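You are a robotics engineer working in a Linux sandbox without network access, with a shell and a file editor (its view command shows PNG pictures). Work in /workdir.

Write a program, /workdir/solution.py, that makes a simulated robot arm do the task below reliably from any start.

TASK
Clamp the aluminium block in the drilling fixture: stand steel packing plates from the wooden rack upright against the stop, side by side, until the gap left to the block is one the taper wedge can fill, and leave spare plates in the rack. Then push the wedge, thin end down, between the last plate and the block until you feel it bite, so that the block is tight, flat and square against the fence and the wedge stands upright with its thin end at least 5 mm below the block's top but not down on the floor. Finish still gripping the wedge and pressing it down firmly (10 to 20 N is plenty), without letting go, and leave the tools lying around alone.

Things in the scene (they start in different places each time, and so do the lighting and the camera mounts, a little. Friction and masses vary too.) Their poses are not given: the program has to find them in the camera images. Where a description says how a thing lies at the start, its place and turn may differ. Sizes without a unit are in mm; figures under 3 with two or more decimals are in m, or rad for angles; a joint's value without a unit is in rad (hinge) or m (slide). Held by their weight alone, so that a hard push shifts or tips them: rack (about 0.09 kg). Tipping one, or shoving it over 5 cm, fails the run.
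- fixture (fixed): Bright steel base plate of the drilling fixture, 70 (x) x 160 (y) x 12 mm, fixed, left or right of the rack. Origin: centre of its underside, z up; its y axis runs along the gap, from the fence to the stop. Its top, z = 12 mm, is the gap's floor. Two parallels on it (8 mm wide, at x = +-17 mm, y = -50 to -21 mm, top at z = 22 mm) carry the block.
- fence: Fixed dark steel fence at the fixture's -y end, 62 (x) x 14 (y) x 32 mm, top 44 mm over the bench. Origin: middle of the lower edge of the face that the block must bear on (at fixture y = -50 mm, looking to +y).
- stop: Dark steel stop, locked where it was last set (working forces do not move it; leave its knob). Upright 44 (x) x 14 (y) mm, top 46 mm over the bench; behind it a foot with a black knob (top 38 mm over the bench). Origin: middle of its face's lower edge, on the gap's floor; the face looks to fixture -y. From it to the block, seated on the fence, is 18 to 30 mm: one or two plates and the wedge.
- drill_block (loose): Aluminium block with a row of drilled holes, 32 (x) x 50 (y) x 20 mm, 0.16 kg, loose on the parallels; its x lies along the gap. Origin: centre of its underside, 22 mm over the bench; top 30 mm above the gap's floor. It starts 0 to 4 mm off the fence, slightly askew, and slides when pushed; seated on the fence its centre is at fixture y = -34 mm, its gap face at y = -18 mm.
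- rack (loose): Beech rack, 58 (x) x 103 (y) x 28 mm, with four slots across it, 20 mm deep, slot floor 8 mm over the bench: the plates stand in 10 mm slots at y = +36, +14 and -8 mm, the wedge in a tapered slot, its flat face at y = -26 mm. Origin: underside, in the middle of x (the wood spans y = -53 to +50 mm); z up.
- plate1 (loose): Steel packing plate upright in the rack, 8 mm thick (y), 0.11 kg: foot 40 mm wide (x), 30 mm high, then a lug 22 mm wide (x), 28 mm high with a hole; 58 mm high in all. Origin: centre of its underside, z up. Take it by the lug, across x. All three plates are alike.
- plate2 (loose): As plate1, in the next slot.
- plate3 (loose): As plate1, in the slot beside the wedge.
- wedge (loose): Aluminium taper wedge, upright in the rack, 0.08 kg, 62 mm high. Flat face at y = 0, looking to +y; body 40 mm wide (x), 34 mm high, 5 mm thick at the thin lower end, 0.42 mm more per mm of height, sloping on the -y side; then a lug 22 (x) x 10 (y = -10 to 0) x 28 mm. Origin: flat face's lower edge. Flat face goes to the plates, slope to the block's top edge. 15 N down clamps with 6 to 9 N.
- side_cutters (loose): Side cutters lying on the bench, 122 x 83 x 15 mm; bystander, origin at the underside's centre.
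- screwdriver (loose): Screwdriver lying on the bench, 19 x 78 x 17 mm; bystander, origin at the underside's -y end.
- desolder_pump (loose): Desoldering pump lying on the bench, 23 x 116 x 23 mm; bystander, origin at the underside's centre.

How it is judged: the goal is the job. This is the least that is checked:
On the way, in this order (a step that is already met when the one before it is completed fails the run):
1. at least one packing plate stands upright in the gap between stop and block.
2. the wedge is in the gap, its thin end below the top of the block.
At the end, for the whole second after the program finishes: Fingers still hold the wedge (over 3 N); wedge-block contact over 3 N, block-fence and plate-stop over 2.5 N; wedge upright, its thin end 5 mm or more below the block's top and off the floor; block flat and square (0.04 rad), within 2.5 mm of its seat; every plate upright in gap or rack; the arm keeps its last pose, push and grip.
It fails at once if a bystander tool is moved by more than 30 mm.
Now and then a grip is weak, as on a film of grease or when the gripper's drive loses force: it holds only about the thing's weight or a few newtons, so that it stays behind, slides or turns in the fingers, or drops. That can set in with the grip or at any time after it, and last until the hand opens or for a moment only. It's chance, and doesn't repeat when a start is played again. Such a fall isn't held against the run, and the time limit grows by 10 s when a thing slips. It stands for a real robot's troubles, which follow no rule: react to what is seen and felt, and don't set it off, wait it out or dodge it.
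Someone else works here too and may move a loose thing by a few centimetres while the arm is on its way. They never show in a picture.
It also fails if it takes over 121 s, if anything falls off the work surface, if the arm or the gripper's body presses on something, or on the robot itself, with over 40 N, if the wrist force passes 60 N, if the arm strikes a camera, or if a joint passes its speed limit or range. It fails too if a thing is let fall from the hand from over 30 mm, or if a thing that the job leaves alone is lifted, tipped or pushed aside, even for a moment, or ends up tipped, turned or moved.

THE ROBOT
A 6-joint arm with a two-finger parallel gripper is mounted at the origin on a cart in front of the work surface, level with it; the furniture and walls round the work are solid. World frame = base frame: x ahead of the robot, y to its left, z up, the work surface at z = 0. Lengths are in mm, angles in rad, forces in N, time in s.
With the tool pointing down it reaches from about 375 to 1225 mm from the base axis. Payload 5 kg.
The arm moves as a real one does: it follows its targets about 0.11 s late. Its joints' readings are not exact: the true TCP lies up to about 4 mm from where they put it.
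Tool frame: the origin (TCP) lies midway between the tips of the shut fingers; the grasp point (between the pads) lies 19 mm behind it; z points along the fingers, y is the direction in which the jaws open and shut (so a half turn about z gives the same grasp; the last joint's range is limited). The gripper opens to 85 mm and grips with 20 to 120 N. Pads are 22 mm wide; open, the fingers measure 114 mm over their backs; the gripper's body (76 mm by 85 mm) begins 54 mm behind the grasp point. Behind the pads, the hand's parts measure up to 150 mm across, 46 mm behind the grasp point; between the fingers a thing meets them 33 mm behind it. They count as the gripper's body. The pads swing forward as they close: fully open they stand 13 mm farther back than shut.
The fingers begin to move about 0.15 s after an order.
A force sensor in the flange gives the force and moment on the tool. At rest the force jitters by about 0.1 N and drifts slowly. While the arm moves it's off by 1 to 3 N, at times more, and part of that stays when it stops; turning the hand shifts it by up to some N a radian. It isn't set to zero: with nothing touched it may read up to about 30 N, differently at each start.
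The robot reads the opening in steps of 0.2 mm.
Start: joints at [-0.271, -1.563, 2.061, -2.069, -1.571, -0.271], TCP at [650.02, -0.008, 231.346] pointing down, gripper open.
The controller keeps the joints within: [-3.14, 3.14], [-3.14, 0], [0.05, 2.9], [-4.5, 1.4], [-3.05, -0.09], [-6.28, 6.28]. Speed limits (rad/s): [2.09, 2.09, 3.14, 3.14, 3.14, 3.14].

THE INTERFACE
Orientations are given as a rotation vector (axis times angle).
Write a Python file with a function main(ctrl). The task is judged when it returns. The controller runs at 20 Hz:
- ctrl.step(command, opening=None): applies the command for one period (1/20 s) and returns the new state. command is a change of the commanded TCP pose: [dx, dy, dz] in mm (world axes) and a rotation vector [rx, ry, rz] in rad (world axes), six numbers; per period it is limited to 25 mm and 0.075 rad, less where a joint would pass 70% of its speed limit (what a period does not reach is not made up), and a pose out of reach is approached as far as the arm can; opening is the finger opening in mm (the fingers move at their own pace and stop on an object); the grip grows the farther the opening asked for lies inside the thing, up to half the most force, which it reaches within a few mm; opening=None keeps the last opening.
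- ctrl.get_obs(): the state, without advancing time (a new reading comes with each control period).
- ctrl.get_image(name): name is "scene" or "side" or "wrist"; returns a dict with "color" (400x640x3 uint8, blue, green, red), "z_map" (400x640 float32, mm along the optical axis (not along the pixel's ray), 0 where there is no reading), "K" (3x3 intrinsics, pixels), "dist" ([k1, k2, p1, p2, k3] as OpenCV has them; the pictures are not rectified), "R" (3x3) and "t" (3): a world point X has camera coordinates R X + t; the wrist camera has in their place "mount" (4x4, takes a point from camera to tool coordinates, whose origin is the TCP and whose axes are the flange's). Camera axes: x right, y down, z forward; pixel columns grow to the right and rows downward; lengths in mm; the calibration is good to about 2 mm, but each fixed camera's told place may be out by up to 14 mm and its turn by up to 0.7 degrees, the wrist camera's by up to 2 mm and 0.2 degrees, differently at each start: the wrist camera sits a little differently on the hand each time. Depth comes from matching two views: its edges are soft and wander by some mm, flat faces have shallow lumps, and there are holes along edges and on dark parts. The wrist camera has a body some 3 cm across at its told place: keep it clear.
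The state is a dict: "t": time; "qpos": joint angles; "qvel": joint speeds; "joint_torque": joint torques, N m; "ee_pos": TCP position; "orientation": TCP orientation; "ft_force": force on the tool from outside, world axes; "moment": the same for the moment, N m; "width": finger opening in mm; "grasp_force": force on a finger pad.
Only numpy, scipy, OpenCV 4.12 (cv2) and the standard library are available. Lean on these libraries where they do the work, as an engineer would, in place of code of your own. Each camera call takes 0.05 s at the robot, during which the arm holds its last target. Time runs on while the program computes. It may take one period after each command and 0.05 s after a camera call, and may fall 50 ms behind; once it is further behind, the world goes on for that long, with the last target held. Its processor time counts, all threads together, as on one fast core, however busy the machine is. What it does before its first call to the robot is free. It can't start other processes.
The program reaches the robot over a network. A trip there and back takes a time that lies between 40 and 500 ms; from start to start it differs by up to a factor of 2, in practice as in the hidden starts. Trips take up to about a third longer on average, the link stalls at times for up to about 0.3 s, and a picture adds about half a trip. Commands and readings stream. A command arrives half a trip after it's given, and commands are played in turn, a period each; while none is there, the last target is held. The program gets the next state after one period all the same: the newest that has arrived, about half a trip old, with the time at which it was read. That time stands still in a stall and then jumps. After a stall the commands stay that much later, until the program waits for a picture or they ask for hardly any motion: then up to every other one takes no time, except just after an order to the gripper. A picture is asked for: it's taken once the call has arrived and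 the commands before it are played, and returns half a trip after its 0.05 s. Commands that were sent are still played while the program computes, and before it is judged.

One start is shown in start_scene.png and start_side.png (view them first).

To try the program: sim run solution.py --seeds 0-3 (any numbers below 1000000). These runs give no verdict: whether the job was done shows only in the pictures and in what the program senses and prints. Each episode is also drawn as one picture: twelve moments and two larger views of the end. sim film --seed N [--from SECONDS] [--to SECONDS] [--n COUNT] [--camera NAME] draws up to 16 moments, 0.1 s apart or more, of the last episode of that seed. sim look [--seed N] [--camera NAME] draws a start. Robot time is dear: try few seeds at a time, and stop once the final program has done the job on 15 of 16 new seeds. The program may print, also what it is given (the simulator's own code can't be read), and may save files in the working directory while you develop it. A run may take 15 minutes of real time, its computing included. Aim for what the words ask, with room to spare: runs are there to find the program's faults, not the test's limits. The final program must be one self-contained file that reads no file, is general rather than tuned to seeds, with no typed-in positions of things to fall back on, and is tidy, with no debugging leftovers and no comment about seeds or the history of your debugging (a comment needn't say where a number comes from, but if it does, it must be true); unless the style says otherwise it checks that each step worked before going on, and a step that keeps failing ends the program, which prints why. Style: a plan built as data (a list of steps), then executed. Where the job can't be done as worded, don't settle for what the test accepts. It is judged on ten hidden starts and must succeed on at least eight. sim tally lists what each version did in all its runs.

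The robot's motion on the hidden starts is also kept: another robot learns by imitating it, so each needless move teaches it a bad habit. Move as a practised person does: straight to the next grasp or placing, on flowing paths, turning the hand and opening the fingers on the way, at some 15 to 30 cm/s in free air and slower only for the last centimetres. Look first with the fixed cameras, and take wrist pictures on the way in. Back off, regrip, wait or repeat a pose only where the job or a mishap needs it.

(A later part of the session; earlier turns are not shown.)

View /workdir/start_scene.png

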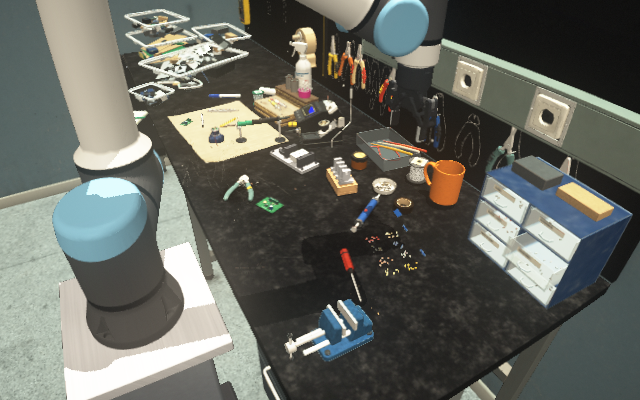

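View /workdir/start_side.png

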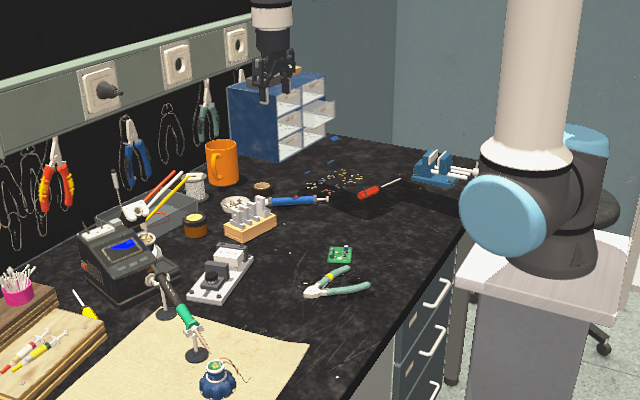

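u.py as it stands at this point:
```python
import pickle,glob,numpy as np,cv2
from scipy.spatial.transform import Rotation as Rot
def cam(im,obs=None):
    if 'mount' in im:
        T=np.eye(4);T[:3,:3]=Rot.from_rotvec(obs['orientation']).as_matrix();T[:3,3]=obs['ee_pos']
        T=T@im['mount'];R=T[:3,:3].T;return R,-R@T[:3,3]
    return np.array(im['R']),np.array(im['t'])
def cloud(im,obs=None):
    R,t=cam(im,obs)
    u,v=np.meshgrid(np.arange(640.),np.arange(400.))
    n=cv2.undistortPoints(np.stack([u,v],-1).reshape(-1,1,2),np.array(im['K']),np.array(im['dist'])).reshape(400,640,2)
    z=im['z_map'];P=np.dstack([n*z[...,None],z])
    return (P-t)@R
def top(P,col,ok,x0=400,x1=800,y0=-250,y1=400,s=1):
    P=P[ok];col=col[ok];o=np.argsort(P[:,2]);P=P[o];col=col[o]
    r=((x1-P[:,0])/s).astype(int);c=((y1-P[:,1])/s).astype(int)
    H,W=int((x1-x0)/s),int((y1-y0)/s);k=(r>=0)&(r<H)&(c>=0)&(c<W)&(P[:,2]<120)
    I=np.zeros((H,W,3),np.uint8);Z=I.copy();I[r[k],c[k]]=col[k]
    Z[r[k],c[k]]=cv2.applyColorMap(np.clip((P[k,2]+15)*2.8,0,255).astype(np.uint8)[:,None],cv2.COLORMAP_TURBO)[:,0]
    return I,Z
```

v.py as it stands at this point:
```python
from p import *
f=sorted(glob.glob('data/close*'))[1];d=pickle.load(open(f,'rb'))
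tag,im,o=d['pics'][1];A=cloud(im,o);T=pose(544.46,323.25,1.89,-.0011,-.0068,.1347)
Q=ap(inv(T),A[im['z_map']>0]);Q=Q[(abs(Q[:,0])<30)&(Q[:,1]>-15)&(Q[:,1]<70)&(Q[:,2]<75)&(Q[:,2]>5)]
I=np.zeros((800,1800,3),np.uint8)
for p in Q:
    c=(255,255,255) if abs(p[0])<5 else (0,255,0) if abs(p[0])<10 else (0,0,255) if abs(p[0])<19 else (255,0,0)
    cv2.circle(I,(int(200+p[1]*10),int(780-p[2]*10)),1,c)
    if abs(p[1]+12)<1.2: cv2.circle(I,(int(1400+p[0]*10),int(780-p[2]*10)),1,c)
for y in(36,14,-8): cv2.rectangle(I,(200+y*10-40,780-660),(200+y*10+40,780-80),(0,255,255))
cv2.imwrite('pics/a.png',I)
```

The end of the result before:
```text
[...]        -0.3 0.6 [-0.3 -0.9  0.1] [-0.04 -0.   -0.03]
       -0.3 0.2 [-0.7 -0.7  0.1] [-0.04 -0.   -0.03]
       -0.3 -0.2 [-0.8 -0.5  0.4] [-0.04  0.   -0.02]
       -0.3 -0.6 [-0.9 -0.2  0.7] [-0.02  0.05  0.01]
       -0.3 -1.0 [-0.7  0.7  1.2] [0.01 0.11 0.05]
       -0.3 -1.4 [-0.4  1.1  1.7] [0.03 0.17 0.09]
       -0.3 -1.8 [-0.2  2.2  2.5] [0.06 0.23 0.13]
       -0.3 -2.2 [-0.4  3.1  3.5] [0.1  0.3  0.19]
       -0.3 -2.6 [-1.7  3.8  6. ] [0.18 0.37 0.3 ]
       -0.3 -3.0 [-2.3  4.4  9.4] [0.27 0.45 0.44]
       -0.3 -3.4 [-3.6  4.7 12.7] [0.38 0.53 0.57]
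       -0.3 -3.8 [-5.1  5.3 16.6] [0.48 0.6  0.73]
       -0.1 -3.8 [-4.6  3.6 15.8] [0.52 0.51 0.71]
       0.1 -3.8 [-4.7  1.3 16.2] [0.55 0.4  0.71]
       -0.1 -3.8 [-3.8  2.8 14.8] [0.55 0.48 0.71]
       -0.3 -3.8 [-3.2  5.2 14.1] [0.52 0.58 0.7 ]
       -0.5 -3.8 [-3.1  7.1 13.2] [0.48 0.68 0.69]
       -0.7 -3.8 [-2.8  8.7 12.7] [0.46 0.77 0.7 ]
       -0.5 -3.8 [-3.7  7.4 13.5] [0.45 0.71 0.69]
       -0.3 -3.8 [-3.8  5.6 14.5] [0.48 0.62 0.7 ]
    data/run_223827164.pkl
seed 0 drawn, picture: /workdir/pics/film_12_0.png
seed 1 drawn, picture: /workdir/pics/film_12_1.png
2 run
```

View /workdir/pics/film_12_0.png

```bash
cd /workdir; cat > lg.py <<'E'
from u import *
import sys
np.set_printoptions(linewidth=220,precision=1,suppress=True)
d=pickle.load(open(sys.argv[1],'rb'))
if len(sys.argv)>2:
  for c,op,o in d['log']:
    if float(sys.argv[2])<=o['t']<=float(sys.argv[3]): print('%.2f'%o['t'],c[:3],op,o['ee_pos'],o['ft_force'],'%.1f %.1f'%(o['width'],o['grasp_force']))
ims=[im['color'][40:380,140:540].copy() for n,im,o,k in d['pics']]
for I,p in zip(ims,d['pics']): cv2.putText(I,'%.1f'%p[2]['t'],(5,20),0,.7,(0,255,255),2)
while len(ims)%4: ims.append(ims[0]*0)
cv2.imwrite('pics/a.png',np.vstack([np.hstack(ims[i:i+4]) for i in range(0,len(ims),4)]))
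E
python3 lg.py data/run_223876895.pkl 54.2 58
```

View /workdir/pics/a.png

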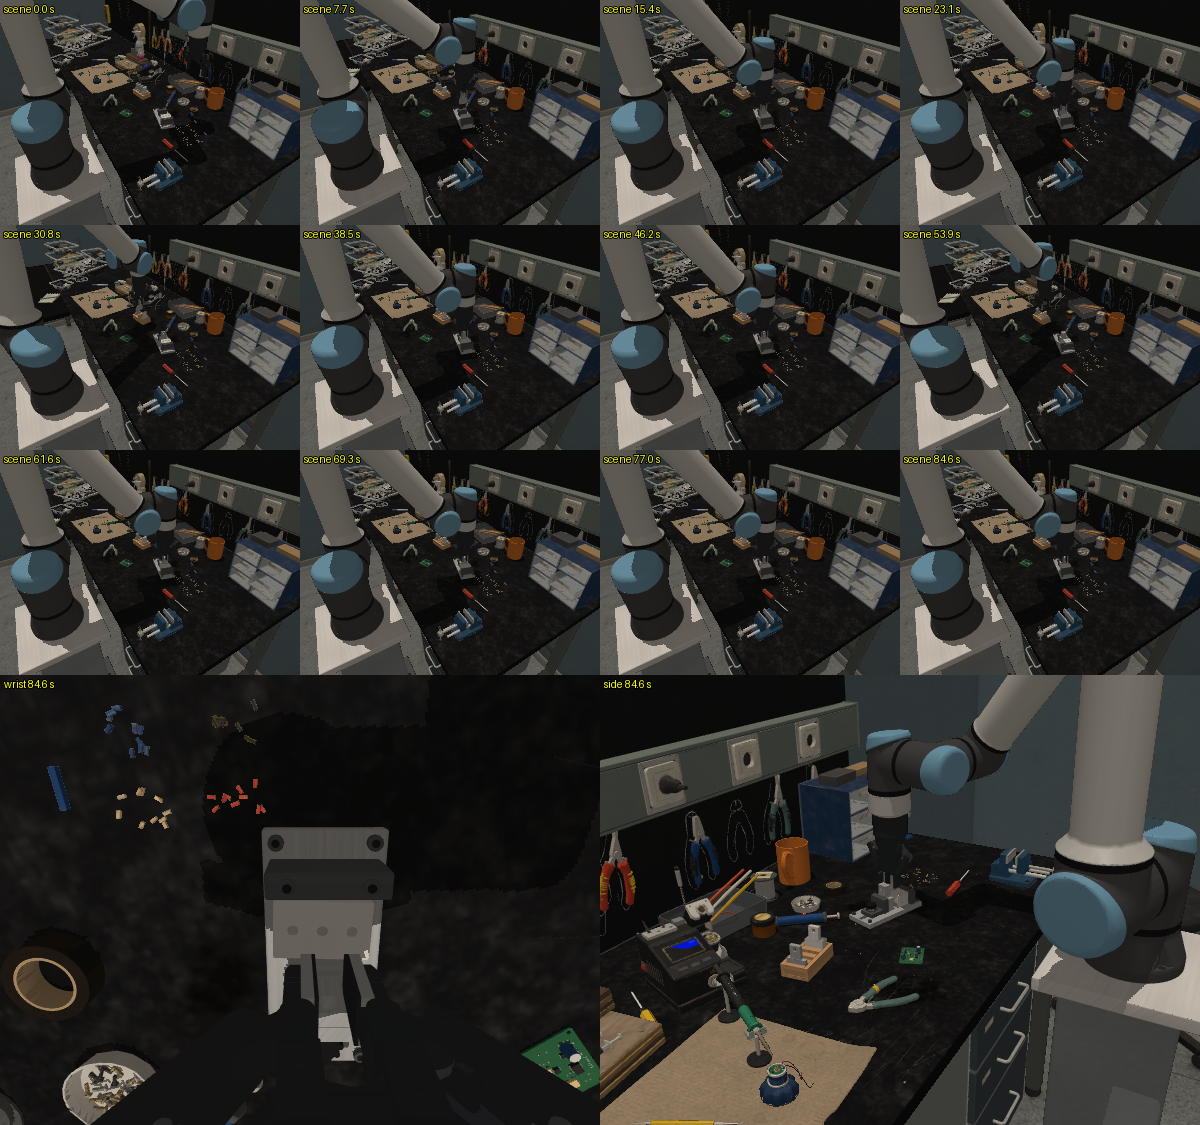

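```text
54.24 [-0.   0.1 -1.8] 44.0 [550.3 279.7  84.7] [ 10.6   7.  -19.1] 44.0 0.0
54.29 [-0.   0.1 -0.9] 44.0 [550.3 280.1  80.1] [ 11.5   6.9 -20.3] 44.0 0.0
54.34 [-0.   0.  -0.2] 44.0 [550.2 280.5  75.2] [ 10.8   7.  -20.6] 44.0 0.0
54.35 [-0.  0. -0.] 44.0 [550.2 280.5  74.3] [ 10.8   7.2 -20.5] 44.0 0.0
54.43 [0. 0. 0.] 14.0 [550.  281.2  65.5] [ 11.5   7.3 -20.6] 44.0 0.0
54.48 [0. 0. 0.] 14.0 [549.9 281.6  60.5] [ 11.1   6.3 -21.4] 44.0 0.0
54.53 [0. 0. 0.] 14.0 [549.8 282.   56.1] [ 11.    7.5 -21.2] 44.0 0.0
54.58 [0. 0. 0.] 14.0 [549.7 282.2  53. ] [ 11.3   6.4 -20.7] 44.0 0.0
54.63 [0. 0. 0.] 14.0 [549.6 282.5  49.6] [ 10.9   6.4 -20.9] 44.0 0.0
54.68 [0. 0. 0.] 14.0 [549.6 282.6  47.6] [ 11.   7. -21.] 44.0 0.0
54.73 [0. 0. 0.] 14.0 [549.6 282.7  46.6] [ 10.5   7.2 -20.8] 44.0 0.0
54.79 [0. 0. 0.] 14.0 [549.6 282.8  46. ] [ 10.9   6.8 -20.7] 44.0 0.0
54.82 [0. 0. 0.] 14.0 [549.6 282.8  45.9] [ 10.9   6.9 -20.4] 44.0 0.0
54.88 [0. 0. 0.] 14.0 [549.7 282.8  45.9] [ 10.8   7.1 -20.4] 44.0 0.0
54.93 [0. 0. 0.] 14.0 [549.7 282.8  45.8] [ 10.7   7.1 -20.6] 38.2 0.0
54.98 [0. 0. 0.] 14.0 [549.7 282.8  45.8] [ 10.8   7.1 -20.6] 30.6 0.0
55.02 [0. 0. 0.] 14.0 [549.7 282.8  45.9] [ 10.4   7.  -20.5] 24.4 0.0
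55.08 [0. 0. 0.] 14.0 [549.9 282.9  46. ] [  9.6   6.6 -17.5] 20.6 59.5
55.12 [0.  0.  0.3] 14.0 [549.9 282.9  46. ] [ 10.    6.7 -17.6] 20.6 59.5
55.18 [0.  0.  1.6] 14.0 [549.9 282.9  46. ] [ 10.2   6.6 -18. ] 20.6 59.5
55.23 [0.  0.  3.7] 14.0 [549.9 282.9  46. ] [ 10.2   6.8 -17.8] 20.6 59.5
55.29 [0. 0. 6.] 14.0 [549.9 282.8  46. ] [ 10.7   6.8 -21. ] 21.5 23.5
55.33 [0.  0.  8.1] 14.0 [549.8 282.8  45.9] [ 11.    7.  -20.6] 21.8 10.1
55.35 [0.  0.  9.8] 14.0 [549.8 282.8  45.9] [ 10.9   7.1 -20.5] 21.8 6.9
55.43 [ 0.   0.  10.8] 14.0 [549.8 282.8  45.9] [ 10.9   7.  -20.5] 21.8 6.1
55.47 [ 0.   0.  10.9] 14.0 [549.8 282.8  45.9] [ 11.    7.3 -20.3] 21.8 6.1
55.52 [-0.  -0.  10.2] 14.0 [549.7 282.8  46. ] [ 10.9   7.2 -21.2] 21.8 6.0
55.58 [-0.  -0.2  8.8] 14.0 [549.6 282.8  46.6] [ 10.9   7.1 -22.4] 21.8 5.9
55.63 [-0.1 -0.9  6.8] 14.0 [549.5 282.8  48.5] [ 10.8   6.3 -22.7] 21.8 5.6
55.68 [-0.2 -2.   4.4] 14.0 [549.4 282.8  52.3] [ 10.7   6.3 -23.1] 21.8 5.0
55.73 [-0.4 -3.3  2.2] 14.0 [549.4 282.7  56.9] [ 11.5   6.4 -23.2] 21.8 4.3
55.77 [-0.6 -4.8  0.6] 14.0 [549.4 282.7  64.4] [ 10.7   7.7 -22.7] 21.8 2.9
55.83 [-0.8 -6.4  0. ] 14.0 [549.5 282.8  75.1] [ 10.7   8.4 -21.9] 18.2 0.0
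55.89 [-1.  -8.1  0. ] 14.0 [549.7 282.8  87.2] [ 11.3   8.3 -21.7] 14.0 0.0
55.91 [-1.2 -9.7  0. ] 14.0 [549.8 282.8  90.7] [ 11.4   6.6 -21.5] 14.0 0.0
55.98 [ -1.4 -11.2   0. ] 14.0 [550.  282.7 104.2] [  9.8   7.2 -20.5] 14.0 0.0
56.02 [ -1.5 -12.5   0. ] 14.0 [550.  282.5 111.7] [ 11.5   6.9 -20.2] 14.0 0.0
56.08 [ -1.7 -13.7   0. ] 14.0 [549.9 281.2 121.1] [ 12.2   7.  -20.1] 14.0 0.0
56.12 [ -1.8 -14.6   0. ] 14.0 [549.7 279.5 125.1] [ 10.7   7.7 -20.2] 14.0 0.0
56.18 [ -1.9 -15.3   0. ] 14.0 [549.3 275.7 128.4] [ 10.3   7.9 -21.3] 14.0 0.0
56.24 [ -1.9 -15.7   0. ] 14.0 [548.5 269.9 129.6] [ 11.3   7.4 -20.8] 14.0 0.0
56.29 [ -1.9 -15.9   0. ] 14.0 [547.5 263.2 129.9] [ 10.5   7.7 -22.2] 14.0 0.0
56.33 [ -1.9 -15.7   0. ] 14.0 [546.7 256.5 130. ] [ 11.6   8.2 -21.8] 14.0 0.0
56.38 [ -1.9 -15.3   0. ] 14.0 [545.5 247.  130.1] [ 11.7   7.7 -20.4] 14.0 0.0
56.43 [ -1.8 -14.6   0. ] 14.0 [544.2 235.9 130.1] [ 10.9   6.1 -20.9] 14.0 0.0
56.48 [ -1.7 -13.6   0. ] 14.0 [543.  225.8 130.1] [ 11.2   6.6 -20.1] 14.0 0.0
56.53 [ -1.5 -12.4   0. ] 14.0 [541.1 210.1 130.1] [ 11.2   6.9 -21.4] 14.0 0.0
56.58 [ -1.3 -11.1   0. ] 14.0 [539.4 195.7 130.1] [ 12.6   6.1 -21.4] 14.0 0.0
56.63 [-1.2 -9.6  0. ] 14.0 [537.6 180.6 130.1] [ 10.7   8.2 -21.3] 14.0 0.0
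56.67 [-1. -8.  0.] 14.0 [536.1 167.7 130.1] [ 11.6   6.9 -21.6] 14.0 0.0
56.72 [-0.8 -6.3  0. ] 14.0 [534.5 154.6 130.1] [ 11.8   4.8 -20.2] 14.0 0.0
56.77 [-0.6 -4.7  0. ] 14.0 [532.6 139.  130.1] [ 11.7   4.5 -19.5] 14.0 0.0
56.83 [-0.4 -3.2  0. ] 14.0 [530.1 118.8 130.1] [ 11.1   3.6 -20.4] 14.0 0.0
56.88 [-0.2 -1.9  0. ] 14.0 [528.3 104.4 130.1] [ 10.6   5.8 -20.9] 14.0 0.0
56.93 [-0.1 -0.9  0. ] 14.0 [526.7  90.9 130.1] [ 10.6   4.7 -21.4] 14.0 0.0
56.98 [-0.  -0.2  0. ] 14.0 [525.4  80.5 130.1] [  9.8   4.3 -20.1] 14.0 0.0
57.03 [-0. -0.  0.] 14.0 [523.8  67.5 130.1] [  8.7   5.4 -20.4] 14.0 0.0
57.08 [0. 0. 0.] 14.0 [522.5  57.9 130. ] [  9.1   4.  -21.7] 14.0 0.0
57.13 [0. 0. 0.] 14.0 [521.5  49.9 130. ] [ 10.    4.  -20.8] 14.0 0.0
57.19 [0. 0. 0.] 14.0 [520.6  42.6 130. ] [  9.8   4.3 -21.1] 14.0 0.0
57.23 [0. 0. 0.] 14.0 [520.1  38.6 130. ] [  9.8   4.3 -20.7] 14.0 0.0
57.93 [0.1 0.9 0. ] 14.0 [519.1  31.1 130. ] [ 10.9   4.8 -20.8] 14.0 0.0
57.97 [ 0.2  2.4 -0. ] 14.0 [519.1  31.1 130. ] [ 10.9   4.9 -20.8] 14.0 0.0
```

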